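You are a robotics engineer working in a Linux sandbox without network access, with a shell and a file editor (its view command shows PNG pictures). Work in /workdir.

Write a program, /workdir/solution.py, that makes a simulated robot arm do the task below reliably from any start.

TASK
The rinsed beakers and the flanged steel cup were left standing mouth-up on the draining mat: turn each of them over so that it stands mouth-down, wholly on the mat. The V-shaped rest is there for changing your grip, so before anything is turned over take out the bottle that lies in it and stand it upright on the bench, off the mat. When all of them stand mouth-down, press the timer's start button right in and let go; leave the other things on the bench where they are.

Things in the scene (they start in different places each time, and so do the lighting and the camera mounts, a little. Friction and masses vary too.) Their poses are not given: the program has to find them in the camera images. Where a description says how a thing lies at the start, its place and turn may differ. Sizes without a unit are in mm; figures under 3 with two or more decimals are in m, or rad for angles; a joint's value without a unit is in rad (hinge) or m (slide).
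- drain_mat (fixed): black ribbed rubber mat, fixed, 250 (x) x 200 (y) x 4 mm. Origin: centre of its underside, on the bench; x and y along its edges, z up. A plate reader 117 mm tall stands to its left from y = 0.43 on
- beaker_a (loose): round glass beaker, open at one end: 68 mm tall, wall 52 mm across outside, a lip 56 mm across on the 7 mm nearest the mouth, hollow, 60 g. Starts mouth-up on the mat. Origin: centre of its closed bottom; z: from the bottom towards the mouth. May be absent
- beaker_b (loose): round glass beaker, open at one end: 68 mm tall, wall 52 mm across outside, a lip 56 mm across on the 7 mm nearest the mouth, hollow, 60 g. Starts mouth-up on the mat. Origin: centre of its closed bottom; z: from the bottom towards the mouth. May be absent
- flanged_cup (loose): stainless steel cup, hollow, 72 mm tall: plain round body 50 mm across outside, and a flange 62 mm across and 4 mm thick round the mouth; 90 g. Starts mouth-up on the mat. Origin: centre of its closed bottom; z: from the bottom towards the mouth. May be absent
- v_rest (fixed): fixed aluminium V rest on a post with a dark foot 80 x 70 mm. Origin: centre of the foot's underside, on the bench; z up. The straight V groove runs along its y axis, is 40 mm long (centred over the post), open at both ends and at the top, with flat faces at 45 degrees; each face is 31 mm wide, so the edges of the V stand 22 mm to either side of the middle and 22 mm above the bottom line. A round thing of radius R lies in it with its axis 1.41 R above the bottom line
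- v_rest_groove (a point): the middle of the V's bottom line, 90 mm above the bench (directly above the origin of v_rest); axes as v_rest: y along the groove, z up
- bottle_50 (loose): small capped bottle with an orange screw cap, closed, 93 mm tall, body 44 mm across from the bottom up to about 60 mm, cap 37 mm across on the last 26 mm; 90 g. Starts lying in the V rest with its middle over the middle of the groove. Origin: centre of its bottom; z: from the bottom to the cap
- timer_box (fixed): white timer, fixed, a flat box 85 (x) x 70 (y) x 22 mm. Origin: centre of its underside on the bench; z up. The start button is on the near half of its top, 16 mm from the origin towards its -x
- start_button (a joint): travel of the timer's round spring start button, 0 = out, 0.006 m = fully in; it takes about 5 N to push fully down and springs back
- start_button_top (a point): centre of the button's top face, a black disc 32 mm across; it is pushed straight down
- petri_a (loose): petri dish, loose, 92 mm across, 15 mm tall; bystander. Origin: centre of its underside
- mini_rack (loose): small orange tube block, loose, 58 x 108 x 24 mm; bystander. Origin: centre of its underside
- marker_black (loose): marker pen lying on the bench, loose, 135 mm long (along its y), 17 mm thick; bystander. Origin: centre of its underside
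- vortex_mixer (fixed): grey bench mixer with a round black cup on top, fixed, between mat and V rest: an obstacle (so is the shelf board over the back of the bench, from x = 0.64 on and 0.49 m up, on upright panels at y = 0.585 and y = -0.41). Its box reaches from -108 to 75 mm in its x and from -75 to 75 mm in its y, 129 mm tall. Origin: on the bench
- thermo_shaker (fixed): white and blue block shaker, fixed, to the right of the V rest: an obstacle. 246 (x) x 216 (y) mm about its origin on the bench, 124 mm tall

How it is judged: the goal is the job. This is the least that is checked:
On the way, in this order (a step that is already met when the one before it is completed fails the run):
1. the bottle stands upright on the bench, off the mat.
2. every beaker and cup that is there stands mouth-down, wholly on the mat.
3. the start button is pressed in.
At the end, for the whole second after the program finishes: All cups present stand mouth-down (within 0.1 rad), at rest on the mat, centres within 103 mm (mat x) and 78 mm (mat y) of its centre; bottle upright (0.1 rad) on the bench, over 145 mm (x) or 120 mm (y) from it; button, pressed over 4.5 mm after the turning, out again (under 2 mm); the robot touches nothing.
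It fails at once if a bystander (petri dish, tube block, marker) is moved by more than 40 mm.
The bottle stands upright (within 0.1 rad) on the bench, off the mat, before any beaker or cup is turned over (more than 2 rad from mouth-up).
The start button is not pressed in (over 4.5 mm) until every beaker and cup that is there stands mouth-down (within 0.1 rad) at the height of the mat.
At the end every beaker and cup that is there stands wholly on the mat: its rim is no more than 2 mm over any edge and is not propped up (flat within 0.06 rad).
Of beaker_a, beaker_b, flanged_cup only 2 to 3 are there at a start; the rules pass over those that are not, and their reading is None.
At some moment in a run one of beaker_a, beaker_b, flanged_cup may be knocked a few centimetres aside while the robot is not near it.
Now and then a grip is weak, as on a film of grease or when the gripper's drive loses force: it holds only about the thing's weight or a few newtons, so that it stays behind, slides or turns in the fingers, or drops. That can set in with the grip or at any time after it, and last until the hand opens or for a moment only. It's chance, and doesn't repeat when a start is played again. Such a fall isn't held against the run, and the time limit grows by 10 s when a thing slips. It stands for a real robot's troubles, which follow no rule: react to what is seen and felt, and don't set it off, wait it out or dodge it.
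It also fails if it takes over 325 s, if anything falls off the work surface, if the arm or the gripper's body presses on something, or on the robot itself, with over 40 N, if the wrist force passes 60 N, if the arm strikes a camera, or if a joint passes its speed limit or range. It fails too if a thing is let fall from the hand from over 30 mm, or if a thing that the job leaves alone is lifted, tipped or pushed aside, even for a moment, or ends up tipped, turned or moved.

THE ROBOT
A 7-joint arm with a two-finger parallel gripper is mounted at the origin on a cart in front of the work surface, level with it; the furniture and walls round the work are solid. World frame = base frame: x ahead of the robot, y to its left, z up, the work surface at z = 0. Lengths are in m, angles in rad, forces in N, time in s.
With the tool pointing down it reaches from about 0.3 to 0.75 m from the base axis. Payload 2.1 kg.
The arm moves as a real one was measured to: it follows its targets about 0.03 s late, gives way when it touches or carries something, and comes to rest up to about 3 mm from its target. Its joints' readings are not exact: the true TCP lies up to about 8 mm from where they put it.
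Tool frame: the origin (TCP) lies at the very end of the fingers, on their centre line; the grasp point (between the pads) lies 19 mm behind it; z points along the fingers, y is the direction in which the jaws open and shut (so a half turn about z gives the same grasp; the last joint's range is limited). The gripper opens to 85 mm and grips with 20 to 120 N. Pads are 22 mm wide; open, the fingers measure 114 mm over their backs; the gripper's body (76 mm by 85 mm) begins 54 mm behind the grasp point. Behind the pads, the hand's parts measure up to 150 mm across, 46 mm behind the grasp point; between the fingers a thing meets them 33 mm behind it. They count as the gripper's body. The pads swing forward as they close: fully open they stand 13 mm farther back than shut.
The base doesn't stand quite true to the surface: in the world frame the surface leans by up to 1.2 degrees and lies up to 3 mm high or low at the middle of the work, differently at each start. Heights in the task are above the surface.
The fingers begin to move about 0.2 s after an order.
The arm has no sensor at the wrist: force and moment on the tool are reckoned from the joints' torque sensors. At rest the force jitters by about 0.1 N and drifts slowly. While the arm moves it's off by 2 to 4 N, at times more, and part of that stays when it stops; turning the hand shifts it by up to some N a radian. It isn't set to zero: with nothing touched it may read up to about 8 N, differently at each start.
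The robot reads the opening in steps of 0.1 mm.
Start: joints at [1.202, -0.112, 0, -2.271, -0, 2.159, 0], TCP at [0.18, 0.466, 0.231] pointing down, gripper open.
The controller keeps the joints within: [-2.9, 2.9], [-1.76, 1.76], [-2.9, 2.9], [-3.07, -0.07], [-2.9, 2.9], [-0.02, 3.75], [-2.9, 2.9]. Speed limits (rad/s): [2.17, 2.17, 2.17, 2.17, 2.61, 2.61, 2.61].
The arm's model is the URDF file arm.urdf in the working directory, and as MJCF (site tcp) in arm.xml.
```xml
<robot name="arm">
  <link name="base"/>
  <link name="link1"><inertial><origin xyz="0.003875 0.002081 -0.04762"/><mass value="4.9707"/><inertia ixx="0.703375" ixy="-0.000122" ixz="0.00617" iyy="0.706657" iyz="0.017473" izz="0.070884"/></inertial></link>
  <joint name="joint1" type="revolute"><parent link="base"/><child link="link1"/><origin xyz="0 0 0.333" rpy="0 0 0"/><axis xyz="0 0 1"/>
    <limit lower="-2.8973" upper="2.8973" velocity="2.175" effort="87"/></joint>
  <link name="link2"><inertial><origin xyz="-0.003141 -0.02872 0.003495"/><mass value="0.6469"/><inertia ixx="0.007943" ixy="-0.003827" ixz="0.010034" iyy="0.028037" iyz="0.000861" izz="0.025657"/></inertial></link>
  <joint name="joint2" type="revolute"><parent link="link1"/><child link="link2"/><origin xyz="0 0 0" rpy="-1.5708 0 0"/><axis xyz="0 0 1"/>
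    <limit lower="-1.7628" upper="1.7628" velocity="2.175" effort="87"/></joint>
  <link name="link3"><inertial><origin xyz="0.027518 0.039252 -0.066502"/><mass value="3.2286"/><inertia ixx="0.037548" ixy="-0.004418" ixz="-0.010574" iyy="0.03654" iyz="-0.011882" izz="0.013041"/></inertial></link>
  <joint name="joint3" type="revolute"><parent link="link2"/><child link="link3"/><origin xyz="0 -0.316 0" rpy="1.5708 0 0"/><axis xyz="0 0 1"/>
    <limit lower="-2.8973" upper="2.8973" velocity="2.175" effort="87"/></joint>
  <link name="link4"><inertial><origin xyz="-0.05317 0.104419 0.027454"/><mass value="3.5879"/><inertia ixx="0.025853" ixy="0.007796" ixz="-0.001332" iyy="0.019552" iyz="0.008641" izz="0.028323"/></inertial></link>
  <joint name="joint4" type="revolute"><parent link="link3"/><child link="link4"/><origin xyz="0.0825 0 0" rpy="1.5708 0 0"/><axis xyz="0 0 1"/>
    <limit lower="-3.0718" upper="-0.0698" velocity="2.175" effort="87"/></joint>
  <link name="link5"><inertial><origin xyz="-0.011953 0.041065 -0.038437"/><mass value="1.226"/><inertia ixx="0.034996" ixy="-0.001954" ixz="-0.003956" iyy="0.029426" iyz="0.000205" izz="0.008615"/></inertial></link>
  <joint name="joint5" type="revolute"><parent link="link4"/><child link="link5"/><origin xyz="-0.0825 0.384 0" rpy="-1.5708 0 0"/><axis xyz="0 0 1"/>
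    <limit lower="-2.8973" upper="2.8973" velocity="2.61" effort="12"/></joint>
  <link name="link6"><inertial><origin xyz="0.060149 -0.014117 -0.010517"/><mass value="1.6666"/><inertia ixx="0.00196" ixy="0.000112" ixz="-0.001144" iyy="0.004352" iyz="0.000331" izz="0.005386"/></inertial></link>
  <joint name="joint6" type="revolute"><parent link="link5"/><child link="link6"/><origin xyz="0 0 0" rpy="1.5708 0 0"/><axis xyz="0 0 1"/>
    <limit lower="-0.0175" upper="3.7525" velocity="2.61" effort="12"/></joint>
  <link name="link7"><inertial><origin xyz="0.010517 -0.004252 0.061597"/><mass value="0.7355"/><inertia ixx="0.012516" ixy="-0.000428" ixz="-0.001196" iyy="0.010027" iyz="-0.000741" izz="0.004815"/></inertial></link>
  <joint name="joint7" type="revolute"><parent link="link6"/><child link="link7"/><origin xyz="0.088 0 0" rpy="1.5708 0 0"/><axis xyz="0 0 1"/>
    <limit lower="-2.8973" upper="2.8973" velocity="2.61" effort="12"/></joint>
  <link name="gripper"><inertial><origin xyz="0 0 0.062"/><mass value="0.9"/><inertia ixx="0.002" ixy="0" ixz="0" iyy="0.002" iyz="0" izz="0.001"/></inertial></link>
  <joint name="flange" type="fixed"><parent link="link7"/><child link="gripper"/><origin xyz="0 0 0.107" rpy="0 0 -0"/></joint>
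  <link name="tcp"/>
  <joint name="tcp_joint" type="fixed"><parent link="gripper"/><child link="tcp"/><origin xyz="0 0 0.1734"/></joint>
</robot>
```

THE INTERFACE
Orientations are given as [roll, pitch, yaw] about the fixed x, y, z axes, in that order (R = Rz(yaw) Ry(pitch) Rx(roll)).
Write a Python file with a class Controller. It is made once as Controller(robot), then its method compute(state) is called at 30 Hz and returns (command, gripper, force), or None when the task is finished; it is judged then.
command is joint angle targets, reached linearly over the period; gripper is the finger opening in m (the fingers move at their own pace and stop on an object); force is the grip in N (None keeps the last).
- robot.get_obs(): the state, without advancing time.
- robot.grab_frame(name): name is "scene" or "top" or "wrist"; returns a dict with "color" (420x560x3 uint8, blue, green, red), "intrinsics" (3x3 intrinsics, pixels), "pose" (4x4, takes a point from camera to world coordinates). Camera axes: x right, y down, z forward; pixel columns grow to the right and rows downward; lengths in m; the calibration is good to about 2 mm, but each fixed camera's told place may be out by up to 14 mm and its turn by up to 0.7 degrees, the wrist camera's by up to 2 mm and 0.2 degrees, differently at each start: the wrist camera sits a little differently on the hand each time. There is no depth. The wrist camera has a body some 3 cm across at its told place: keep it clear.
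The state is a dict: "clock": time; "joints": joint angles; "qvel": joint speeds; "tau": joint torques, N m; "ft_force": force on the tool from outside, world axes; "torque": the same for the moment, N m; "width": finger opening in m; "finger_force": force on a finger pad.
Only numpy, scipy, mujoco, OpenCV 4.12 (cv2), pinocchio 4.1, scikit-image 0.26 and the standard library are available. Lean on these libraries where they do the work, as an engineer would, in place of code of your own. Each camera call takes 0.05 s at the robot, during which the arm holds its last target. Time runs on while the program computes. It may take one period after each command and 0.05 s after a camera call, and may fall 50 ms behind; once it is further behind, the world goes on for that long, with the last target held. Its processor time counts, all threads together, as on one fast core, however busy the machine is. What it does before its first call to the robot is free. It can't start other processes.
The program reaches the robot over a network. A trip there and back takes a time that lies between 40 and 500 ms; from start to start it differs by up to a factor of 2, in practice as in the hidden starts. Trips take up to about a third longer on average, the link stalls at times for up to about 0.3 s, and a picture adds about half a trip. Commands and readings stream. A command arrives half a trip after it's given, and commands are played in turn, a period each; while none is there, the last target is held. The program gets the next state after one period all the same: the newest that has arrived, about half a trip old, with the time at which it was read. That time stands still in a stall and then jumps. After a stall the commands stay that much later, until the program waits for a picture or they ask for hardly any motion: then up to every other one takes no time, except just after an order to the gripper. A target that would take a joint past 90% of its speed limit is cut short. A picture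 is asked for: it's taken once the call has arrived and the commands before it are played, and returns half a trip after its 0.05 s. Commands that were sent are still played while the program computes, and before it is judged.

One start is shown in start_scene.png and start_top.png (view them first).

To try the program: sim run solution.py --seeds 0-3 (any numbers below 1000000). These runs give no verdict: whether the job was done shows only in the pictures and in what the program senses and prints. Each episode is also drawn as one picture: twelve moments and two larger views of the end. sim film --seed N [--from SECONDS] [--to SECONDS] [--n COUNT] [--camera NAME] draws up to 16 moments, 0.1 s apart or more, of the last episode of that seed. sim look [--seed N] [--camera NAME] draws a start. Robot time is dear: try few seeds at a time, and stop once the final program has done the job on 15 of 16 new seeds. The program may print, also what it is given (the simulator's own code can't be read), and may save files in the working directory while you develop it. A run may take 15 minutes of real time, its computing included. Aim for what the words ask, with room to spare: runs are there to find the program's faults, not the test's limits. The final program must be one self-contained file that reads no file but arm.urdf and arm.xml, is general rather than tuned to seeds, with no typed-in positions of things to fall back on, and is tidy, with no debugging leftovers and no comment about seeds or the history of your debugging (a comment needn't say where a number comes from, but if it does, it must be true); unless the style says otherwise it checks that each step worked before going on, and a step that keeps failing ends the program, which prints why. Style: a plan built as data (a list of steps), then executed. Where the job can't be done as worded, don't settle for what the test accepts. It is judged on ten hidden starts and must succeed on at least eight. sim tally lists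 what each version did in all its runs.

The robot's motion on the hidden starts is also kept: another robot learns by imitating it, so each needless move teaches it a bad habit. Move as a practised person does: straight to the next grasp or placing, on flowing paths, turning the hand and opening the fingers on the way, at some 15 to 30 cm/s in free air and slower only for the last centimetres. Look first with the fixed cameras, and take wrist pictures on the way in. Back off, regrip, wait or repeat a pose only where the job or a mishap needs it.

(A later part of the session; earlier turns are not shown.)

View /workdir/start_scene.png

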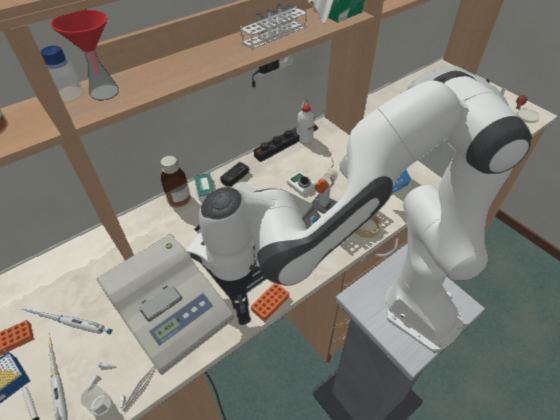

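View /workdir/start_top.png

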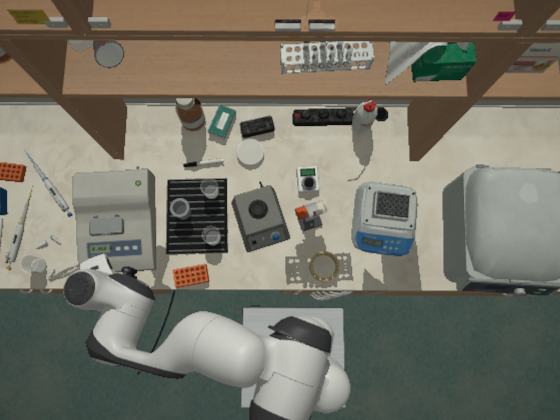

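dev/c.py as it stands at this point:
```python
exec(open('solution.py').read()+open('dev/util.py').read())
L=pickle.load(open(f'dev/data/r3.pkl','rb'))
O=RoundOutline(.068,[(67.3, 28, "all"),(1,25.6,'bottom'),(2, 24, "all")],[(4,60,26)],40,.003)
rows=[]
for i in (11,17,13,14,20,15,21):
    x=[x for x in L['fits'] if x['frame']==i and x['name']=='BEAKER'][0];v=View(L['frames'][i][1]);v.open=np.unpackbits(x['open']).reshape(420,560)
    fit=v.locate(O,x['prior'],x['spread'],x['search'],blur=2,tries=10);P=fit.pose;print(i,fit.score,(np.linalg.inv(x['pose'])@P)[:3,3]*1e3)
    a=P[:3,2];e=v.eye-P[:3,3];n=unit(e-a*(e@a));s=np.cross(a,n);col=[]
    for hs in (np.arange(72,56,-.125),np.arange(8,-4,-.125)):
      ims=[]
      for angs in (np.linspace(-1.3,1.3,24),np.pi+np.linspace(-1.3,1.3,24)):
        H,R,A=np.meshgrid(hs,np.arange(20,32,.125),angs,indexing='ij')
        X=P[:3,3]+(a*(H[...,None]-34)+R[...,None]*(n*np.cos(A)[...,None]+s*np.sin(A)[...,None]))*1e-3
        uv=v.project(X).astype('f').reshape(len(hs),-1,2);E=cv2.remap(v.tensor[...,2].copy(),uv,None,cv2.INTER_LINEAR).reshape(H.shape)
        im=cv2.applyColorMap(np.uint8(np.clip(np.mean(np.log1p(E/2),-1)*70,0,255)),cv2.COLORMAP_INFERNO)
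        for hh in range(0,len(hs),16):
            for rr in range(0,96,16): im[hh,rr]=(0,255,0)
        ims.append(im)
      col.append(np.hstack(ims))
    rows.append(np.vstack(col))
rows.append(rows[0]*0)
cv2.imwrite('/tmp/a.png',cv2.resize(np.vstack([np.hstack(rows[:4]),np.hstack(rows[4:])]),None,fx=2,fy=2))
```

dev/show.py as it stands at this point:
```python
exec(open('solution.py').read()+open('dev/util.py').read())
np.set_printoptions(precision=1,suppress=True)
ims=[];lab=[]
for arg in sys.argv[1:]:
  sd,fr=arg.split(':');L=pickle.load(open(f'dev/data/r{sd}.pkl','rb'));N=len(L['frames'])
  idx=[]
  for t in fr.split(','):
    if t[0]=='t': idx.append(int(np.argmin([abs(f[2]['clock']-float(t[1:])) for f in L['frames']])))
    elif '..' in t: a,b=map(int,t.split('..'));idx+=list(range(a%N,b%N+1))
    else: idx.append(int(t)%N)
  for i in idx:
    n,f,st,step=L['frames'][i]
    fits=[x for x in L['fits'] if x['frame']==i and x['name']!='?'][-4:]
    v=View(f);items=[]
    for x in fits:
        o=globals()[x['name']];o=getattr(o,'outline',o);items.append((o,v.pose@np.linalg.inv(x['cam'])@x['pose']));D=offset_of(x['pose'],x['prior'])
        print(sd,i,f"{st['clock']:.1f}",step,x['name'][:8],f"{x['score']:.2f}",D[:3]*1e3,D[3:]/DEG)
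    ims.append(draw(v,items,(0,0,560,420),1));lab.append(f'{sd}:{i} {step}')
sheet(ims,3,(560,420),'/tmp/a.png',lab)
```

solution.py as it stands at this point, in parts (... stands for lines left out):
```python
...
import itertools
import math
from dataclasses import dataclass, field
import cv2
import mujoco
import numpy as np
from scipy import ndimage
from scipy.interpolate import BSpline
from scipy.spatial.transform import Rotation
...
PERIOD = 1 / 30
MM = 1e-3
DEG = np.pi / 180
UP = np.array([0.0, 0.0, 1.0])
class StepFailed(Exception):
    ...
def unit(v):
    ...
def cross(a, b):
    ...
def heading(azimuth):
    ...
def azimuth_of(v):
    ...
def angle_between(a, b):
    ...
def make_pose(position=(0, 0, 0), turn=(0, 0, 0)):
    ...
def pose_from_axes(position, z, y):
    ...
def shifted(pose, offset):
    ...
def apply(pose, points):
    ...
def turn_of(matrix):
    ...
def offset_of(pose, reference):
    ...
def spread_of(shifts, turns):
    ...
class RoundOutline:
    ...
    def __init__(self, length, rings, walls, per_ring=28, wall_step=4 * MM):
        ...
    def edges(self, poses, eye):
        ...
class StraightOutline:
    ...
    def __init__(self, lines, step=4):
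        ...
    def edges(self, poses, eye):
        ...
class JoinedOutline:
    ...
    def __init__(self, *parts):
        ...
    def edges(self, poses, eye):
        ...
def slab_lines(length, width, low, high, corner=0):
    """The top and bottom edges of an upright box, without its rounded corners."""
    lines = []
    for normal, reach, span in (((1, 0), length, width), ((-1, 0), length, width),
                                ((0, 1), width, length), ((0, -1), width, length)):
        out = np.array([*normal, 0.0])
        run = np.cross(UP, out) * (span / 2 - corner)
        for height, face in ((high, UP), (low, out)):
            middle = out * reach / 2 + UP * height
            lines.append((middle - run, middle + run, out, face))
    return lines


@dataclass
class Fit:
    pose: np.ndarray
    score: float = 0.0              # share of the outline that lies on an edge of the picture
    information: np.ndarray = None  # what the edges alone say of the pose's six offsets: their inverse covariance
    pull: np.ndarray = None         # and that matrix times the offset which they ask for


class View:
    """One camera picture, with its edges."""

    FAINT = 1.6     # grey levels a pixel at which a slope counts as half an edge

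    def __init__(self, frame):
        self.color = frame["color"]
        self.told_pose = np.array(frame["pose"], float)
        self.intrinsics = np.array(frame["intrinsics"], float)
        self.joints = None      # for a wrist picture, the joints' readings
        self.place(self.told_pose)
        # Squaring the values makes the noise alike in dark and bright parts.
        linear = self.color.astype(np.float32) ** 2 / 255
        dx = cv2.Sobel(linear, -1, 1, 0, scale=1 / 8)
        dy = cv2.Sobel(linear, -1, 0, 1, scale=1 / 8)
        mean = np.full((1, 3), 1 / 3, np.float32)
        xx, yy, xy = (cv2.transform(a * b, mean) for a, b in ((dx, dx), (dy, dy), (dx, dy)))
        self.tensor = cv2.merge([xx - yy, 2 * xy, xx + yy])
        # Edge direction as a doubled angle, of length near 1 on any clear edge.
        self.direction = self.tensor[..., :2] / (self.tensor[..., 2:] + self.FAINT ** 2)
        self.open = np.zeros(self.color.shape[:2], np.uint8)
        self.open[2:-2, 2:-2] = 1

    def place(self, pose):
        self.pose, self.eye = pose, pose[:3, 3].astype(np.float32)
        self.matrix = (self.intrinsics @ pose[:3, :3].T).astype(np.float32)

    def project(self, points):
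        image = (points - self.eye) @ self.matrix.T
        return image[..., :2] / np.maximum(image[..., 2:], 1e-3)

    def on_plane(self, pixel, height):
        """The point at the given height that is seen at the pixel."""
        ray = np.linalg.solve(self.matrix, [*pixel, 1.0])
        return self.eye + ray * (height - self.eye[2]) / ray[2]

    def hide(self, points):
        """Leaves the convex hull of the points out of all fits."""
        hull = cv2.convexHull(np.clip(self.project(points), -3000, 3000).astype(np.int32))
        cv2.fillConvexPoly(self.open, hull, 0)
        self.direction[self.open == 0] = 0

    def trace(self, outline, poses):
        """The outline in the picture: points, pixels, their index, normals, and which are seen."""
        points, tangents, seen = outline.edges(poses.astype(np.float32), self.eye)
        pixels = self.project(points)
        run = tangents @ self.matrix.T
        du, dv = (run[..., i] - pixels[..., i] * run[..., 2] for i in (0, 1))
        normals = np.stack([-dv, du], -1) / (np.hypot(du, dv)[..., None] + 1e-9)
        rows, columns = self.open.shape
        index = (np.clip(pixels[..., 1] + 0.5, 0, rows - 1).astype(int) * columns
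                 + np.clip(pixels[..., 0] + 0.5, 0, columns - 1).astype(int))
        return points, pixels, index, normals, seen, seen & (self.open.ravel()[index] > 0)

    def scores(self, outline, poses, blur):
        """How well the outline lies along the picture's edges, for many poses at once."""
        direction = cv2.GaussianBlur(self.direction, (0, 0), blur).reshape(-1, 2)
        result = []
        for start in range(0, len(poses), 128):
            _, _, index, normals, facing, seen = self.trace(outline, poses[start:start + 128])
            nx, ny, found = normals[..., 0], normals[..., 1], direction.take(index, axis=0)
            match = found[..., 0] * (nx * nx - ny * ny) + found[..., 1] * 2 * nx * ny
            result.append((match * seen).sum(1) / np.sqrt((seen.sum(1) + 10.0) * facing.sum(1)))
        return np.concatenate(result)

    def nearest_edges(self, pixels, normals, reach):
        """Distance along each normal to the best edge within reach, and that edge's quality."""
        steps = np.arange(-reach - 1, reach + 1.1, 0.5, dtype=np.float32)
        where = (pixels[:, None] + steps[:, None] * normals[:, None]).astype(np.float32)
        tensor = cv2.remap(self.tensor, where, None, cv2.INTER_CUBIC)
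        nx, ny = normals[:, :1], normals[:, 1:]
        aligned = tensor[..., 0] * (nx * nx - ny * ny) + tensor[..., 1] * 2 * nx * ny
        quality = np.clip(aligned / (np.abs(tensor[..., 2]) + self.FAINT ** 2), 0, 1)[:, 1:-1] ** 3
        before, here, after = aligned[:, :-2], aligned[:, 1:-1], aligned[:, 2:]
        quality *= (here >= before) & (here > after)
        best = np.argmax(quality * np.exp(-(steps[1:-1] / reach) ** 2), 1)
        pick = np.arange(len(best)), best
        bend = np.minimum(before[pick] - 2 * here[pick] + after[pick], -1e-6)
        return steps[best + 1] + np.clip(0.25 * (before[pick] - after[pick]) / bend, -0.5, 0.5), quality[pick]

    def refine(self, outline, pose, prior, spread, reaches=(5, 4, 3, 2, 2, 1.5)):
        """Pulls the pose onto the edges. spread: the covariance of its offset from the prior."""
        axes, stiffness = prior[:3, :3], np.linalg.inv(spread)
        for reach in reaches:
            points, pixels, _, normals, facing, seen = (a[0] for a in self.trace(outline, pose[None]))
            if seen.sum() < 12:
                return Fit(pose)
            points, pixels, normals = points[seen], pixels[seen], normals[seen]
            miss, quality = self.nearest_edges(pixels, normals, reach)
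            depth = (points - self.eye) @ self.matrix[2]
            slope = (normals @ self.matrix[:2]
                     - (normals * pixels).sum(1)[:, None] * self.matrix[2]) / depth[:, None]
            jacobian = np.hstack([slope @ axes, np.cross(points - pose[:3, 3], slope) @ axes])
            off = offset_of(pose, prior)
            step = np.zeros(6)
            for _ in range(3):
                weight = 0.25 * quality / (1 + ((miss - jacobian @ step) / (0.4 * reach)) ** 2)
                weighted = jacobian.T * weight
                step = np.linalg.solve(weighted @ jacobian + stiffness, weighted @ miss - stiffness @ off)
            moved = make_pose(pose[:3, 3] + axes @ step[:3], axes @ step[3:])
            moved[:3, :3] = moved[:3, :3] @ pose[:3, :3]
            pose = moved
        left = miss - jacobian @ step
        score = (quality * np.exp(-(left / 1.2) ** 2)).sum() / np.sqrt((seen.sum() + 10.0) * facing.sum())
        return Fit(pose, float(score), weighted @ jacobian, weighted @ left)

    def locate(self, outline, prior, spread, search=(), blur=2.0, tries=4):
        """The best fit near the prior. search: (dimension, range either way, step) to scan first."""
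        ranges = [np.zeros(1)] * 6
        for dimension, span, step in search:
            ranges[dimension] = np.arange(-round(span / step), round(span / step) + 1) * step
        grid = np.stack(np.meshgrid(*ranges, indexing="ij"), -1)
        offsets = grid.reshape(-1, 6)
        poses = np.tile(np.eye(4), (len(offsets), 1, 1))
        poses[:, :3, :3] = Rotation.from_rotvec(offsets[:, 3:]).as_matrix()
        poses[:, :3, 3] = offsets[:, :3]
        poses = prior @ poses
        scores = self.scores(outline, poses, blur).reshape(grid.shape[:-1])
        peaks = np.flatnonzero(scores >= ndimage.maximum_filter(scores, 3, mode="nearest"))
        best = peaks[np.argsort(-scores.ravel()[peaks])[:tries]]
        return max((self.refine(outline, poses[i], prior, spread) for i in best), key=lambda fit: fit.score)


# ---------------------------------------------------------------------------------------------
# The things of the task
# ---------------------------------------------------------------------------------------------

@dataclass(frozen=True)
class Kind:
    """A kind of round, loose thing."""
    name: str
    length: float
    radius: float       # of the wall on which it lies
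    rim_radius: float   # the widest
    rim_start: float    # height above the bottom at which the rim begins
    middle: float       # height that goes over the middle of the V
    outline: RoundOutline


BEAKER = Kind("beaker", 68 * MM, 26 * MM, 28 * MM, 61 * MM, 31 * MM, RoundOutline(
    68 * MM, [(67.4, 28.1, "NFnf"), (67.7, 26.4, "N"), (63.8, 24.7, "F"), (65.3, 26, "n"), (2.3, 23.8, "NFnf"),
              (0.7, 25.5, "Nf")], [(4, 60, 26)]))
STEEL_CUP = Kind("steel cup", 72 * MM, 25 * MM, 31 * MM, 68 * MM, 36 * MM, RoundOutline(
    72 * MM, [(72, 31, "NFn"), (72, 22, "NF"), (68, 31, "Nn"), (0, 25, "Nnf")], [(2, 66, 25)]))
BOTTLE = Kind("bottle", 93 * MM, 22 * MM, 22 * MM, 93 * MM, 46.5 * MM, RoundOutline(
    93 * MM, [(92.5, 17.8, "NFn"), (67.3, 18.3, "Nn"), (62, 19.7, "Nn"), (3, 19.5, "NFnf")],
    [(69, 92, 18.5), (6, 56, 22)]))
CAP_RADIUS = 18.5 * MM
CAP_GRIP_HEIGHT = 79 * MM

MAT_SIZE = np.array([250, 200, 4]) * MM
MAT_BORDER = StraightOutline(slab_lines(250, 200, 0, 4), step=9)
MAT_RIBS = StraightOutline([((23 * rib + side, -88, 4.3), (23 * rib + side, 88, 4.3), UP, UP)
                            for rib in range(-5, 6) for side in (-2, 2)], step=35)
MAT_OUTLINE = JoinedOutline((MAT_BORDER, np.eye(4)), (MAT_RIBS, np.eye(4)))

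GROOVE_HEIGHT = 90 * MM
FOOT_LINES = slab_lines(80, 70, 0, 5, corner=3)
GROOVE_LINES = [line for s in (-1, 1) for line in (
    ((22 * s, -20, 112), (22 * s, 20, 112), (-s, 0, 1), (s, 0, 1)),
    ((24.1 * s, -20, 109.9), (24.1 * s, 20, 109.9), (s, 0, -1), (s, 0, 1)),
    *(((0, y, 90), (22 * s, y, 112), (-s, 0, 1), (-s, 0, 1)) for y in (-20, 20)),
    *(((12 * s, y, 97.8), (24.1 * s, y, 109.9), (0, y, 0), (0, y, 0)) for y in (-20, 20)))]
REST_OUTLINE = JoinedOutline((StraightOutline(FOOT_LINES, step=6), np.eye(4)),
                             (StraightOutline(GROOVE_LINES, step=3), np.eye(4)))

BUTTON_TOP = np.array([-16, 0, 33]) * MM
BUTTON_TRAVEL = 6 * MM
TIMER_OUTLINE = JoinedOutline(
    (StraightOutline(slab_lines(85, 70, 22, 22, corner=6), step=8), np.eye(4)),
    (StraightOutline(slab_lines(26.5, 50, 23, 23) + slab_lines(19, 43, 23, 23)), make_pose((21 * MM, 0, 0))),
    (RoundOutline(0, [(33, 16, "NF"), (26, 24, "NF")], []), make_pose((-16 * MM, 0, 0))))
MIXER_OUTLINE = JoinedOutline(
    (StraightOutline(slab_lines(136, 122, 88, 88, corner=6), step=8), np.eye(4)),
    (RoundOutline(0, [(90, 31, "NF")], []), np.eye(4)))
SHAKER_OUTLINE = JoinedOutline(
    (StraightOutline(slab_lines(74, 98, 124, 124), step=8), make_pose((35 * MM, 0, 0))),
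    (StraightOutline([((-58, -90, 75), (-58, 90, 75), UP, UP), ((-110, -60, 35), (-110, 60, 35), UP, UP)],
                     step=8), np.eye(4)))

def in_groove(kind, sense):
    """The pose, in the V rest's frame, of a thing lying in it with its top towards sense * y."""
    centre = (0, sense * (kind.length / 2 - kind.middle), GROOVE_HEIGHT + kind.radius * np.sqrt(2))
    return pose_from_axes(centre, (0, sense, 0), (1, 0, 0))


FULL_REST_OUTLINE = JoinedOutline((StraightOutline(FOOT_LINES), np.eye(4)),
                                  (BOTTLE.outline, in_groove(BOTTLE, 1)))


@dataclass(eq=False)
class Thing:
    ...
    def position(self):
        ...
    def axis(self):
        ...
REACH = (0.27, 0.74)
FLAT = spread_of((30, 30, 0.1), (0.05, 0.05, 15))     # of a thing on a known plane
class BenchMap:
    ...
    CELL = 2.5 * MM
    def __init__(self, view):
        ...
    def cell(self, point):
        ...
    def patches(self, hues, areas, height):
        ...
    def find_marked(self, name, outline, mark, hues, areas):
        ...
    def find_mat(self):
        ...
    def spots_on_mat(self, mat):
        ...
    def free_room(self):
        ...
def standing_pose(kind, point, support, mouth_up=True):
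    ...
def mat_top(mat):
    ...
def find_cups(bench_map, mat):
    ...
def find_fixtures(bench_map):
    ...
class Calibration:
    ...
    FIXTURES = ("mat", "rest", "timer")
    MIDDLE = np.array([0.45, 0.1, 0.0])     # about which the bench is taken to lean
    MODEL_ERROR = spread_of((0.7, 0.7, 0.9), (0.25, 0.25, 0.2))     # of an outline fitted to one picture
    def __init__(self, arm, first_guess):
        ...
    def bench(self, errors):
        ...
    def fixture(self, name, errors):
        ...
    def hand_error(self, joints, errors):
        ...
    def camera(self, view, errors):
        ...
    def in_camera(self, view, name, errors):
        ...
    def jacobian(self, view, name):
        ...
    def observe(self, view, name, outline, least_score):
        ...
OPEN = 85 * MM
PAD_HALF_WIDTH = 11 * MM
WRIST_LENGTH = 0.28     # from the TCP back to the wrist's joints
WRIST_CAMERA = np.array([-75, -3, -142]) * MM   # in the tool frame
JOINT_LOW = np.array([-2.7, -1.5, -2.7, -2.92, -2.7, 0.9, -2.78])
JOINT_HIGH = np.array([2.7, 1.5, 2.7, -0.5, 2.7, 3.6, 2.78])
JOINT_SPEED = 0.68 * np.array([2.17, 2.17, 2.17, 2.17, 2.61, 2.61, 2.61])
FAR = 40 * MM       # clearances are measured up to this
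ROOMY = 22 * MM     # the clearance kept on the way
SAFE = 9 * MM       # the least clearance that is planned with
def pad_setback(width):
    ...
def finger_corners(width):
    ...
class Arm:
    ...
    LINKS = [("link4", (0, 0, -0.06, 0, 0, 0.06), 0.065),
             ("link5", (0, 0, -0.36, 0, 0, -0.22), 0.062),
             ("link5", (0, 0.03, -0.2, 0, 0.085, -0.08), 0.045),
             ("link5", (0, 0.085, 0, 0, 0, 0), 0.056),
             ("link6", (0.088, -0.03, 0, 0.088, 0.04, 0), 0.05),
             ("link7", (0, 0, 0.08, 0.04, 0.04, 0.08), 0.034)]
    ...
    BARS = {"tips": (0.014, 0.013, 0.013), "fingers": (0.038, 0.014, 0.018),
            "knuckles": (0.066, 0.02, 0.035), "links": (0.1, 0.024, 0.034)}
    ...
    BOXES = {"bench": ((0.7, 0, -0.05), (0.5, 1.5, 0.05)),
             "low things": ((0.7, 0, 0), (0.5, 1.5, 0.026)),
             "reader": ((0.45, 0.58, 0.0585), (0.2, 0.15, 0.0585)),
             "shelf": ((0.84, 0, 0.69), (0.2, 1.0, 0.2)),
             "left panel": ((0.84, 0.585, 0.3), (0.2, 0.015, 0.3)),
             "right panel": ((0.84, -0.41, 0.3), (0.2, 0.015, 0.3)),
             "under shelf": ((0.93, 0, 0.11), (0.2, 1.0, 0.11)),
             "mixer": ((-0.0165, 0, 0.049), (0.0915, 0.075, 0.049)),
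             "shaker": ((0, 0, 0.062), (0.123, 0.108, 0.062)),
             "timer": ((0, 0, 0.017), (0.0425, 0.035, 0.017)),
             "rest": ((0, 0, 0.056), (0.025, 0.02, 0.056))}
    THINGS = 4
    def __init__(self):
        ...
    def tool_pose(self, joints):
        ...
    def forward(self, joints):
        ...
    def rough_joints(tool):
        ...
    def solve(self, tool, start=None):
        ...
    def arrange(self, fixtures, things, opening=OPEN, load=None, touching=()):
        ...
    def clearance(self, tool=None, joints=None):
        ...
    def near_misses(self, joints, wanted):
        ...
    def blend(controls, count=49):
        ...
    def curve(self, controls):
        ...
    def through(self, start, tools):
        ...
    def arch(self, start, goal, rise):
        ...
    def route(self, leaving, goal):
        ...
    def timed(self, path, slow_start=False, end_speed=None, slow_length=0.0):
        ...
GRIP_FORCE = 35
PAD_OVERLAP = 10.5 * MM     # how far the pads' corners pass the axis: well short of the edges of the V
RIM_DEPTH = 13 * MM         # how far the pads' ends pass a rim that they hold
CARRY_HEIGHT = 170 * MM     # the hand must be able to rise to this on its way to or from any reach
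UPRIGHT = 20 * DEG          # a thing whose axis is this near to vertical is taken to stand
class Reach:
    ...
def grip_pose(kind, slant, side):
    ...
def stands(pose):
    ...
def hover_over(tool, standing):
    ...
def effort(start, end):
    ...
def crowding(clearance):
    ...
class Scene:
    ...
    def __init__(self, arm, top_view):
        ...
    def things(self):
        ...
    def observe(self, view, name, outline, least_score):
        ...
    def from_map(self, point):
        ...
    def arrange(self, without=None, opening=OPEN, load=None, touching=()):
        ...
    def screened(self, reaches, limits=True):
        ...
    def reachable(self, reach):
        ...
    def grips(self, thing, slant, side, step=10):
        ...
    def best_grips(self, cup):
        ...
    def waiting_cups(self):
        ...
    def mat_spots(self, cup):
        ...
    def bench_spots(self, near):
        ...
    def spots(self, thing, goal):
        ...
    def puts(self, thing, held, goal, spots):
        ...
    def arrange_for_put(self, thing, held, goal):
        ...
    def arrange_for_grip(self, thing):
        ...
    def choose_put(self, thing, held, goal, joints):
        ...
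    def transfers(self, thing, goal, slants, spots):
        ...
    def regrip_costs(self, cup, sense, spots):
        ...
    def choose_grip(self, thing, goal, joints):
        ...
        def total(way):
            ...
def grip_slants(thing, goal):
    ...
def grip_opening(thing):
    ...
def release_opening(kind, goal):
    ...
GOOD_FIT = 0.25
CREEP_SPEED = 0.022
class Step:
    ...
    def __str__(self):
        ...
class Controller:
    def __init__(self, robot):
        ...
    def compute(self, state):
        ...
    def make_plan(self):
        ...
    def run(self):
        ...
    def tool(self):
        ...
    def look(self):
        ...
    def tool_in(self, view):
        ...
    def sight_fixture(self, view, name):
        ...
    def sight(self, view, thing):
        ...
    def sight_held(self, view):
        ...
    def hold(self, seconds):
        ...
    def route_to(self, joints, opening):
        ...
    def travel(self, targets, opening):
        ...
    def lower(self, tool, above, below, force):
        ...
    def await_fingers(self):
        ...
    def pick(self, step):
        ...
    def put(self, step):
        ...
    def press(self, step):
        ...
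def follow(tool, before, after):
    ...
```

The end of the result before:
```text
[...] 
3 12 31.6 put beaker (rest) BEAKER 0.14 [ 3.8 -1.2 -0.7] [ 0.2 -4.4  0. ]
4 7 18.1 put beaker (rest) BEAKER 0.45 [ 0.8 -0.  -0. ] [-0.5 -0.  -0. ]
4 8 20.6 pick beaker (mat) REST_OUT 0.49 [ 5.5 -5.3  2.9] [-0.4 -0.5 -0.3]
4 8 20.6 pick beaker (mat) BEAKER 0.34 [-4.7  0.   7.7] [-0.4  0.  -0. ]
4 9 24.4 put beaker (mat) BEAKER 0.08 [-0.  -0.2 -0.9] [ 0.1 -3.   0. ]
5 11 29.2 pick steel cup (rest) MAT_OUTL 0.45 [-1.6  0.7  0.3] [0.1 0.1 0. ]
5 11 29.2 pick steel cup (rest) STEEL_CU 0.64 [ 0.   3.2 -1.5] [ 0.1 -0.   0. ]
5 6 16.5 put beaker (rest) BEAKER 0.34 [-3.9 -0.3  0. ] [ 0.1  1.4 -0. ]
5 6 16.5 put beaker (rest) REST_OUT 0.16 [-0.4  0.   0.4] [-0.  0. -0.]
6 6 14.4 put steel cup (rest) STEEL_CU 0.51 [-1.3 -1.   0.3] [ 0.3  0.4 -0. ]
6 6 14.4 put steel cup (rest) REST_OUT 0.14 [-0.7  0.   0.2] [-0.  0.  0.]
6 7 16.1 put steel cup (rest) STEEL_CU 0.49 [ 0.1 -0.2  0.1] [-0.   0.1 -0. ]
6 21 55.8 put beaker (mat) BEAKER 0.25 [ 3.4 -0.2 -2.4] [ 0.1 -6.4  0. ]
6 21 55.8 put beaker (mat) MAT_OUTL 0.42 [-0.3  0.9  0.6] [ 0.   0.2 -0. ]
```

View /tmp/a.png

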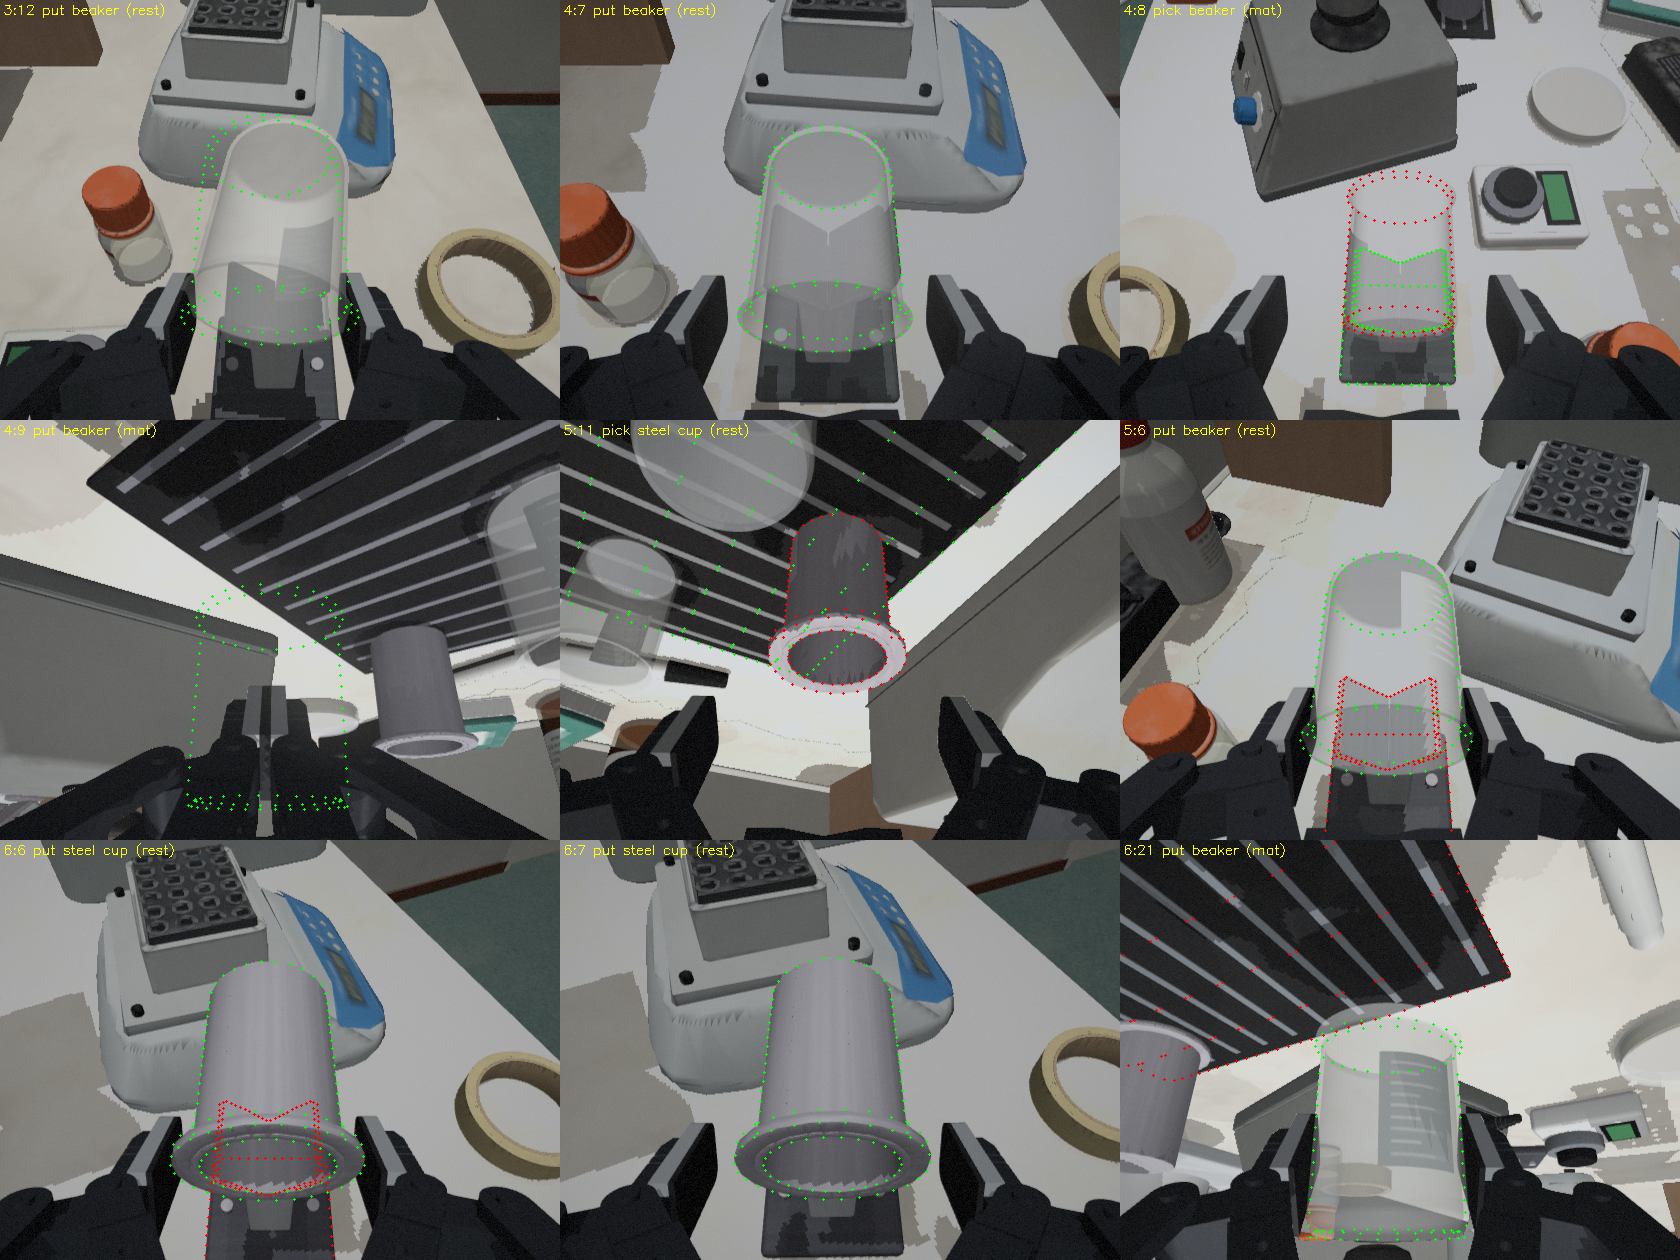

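```bash
cd /workdir; cat > dev/c.py <<'E'
exec(open('solution.py').read()+open('dev/util.py').read())
np.set_printoptions(precision=1,suppress=True)
for sd in (3,4,5,6,7,8):
    L=pickle.load(open(f'dev/data/r{sd}.pkl','rb'))
    for a,b in zip(L['fits'],L['fits'][1:]):
        if a['frame']==b['frame'] and a['name'].endswith('REST_OUTLINE'):
            X=np.linalg.inv(np.linalg.inv(a['cam'])@a['pose'])@np.linalg.inv(b['cam'])@b['pose'];print(sd,a['frame'],b['name'],round(a['score'],2),round(b['score'],2),X[:3,3]*1e3,X[:3,2]*57.3)
E
python3 dev/c.py; python3 dev/show.py 7:8..10,-3..-1 >/dev/null; sim film --seed 4 --from 21.4 --to 23.5 --n 12 --camera wrist
```

View /tmp/a.png

```text
3 2 BOTTLE 0.55 0.57 [  0.   -0.4 120.3] [-0.3 57.3 -0.1]
3 8 STEEL_CUP 0.32 0.63 [ -4.    2.9 132.6] [ 0.  57.3  0.3]
4 2 BOTTLE 0.51 0.53 [  0.2  -0.2 120.7] [ 0.1 57.3  0.1]
4 8 BEAKER 0.49 0.34 [ -1.1  11.2 119.7] [ 0.3 57.3 -0. ]
5 2 BOTTLE 0.54 0.6 [  0.1  -0.5 120.1] [-0.2 57.3  0.1]
5 8 BEAKER 0.53 0.48 [  0.1  12.2 122.9] [ 0.2 57.3  2. ]
6 2 BOTTLE 0.53 0.55 [  0.6  -0.2 120.8] [-0.7 57.3 -0. ]
6 8 STEEL_CUP 0.16 0.49 [ -0.6   2.  132.4] [ 0.2 57.3 -0.6]
6 14 BEAKER 0.43 0.35 [  0.3  10.5 122.5] [-0.1 57.3  0.3]
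6 20 BEAKER 0.46 0.39 [  0.4  10.6 123. ] [-0.1 57.3  0.4]
7 2 BOTTLE 0.56 0.54 [  0.1  -1.8 119.4] [-0.3 57.3  0.9]
7 8 STEEL_CUP 0.25 0.62 [  1.5   4.6 131.6] [-0.3 57.3  0.3]
7 14 BEAKER 0.36 0.4 [ -0.2  10.5 121.8] [ 0.  57.3  0.3]
7 20 BEAKER 0.37 0.49 [ -0.   10.4 123.7] [-0.6 57.3  1.1]
8 2 BOTTLE 0.55 0.56 [  0.1  -0.3 120.4] [-0.  57.3 -0. ]
8 8 STEEL_CUP 0.3 0.52 [  2.3   6.8 128.6] [ 0.4 57.3 -0.2]
8 14 BEAKER 0.5 0.35 [ -0.3   7.4 122.9] [ 0.2 57.3  0.2]
picture: /workdir/pics/part_0_4.png
```

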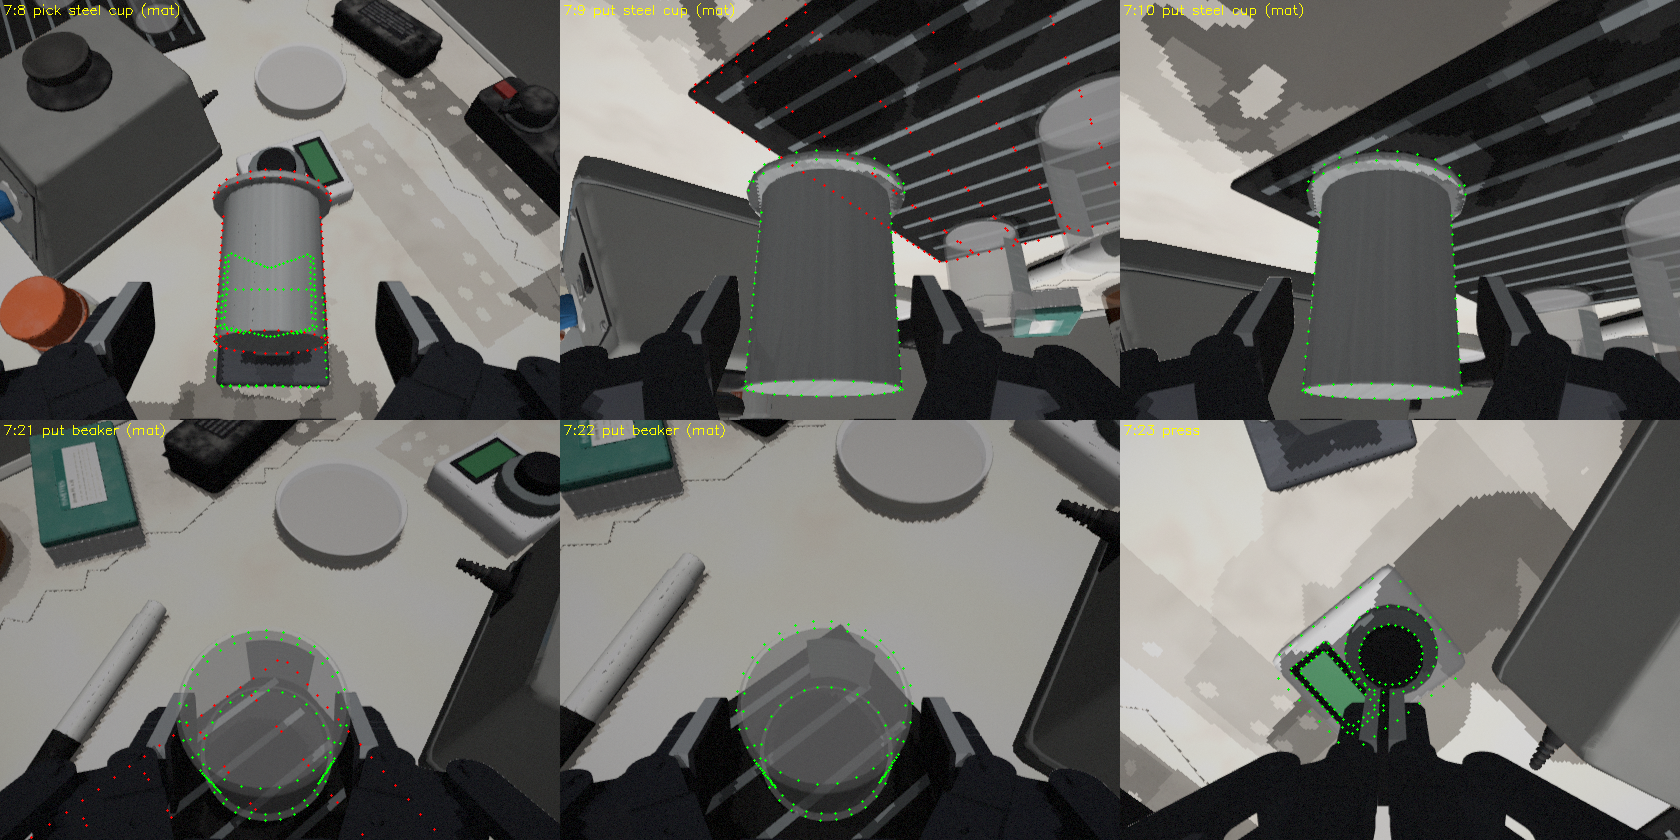

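```bash
cd /workdir; cat > dev/c.py <<'E'
exec(open('solution.py').read()+open('dev/util.py').read())
np.set_printoptions(precision=1,suppress=True)
ims=[]
G=StraightOutline(GROOVE_LINES,step=2);Fo=StraightOutline(FOOT_LINES,step=3)
for sd,i in ((4,7),(4,8),(3,8),(5,7),(5,8),(6,13),(6,14),(8,14)):
    L=pickle.load(open(f'dev/data/r{sd}.pkl','rb'));v=View(L['frames'][i][1])
    c=[x for x in L['fits'] if x['frame']==i][-1];v.place(c['cam'])
    r=[x for x in L['fits'] if x['frame']<=i and 'REST' in x['name']][-1];P=r['pose']
    sp=spread_of((5,5,5),(.3,.3,.3));se=[(0,.004,.002),(1,.01,.002),(2,.006,.002)]
    g=v.locate(G,P,sp,se,tries=8);f=v.locate(Fo,P,sp,se,tries=8)
    print(sd,i,'groove',round(g.score,2),offset_of(g.pose,P)[:3]*1e3,'foot',round(f.score,2),offset_of(f.pose,P)[:3]*1e3,'cup in groove',offset_of(c['pose'],g.pose)[:3]*1e3)
    ims.append(draw(v,[(G,g.pose),(Fo,f.pose),(globals()[c['name']].outline,c['pose'])],k=3,pad=10))
sheet(ims,4,(420,760))
E
python3 dev/c.py
```

View /tmp/a.png

View /workdir/pics/part_0_4.png

```text
4 7 groove 0.37 [-0.8 -2.2  0.9] foot 0.52 [-0.5 -1.4  3.1] cup in groove [ -0.1   5.5 124.2]
4 8 groove 0.52 [-4.  -3.8 10.5] foot 0.63 [-5.3  0.6  2.5] cup in groove [ -1.4  16.  107.9]
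3 8 groove 0.24 [-3.5  6.2 -0.3] foot 0.53 [-4.1  0.7  1.5] cup in groove [ -4.1  -2.6 132.8]
5 7 groove 0.32 [0.1 1.8 5.2] foot 0.48 [-0.4 -1.2  2.6] cup in groove [ -0.9   3.5 118.8]
5 8 groove 0.52 [-1.8  0.5 -0.9] foot 0.63 [-2.5  2.3  1.1] cup in groove [  0.2  12.3 122.9]
6 13 groove 0.53 [-0.3  0.4  0.3] foot 0.51 [-0.5  0.3  2.6] cup in groove [ -0.4  -0.7 124.8]
6 14 groove 0.39 [-0.1 -2.1  8.6] foot 0.62 [-1.6  2.2  3. ] cup in groove [ -0.8  14.6 113.8]
8 14 groove 0.46 [-0.3 -0.8  1.3] foot 0.64 [-0.3 -0.4  2.8] cup in groove [ -0.2   8.  121.5]
```

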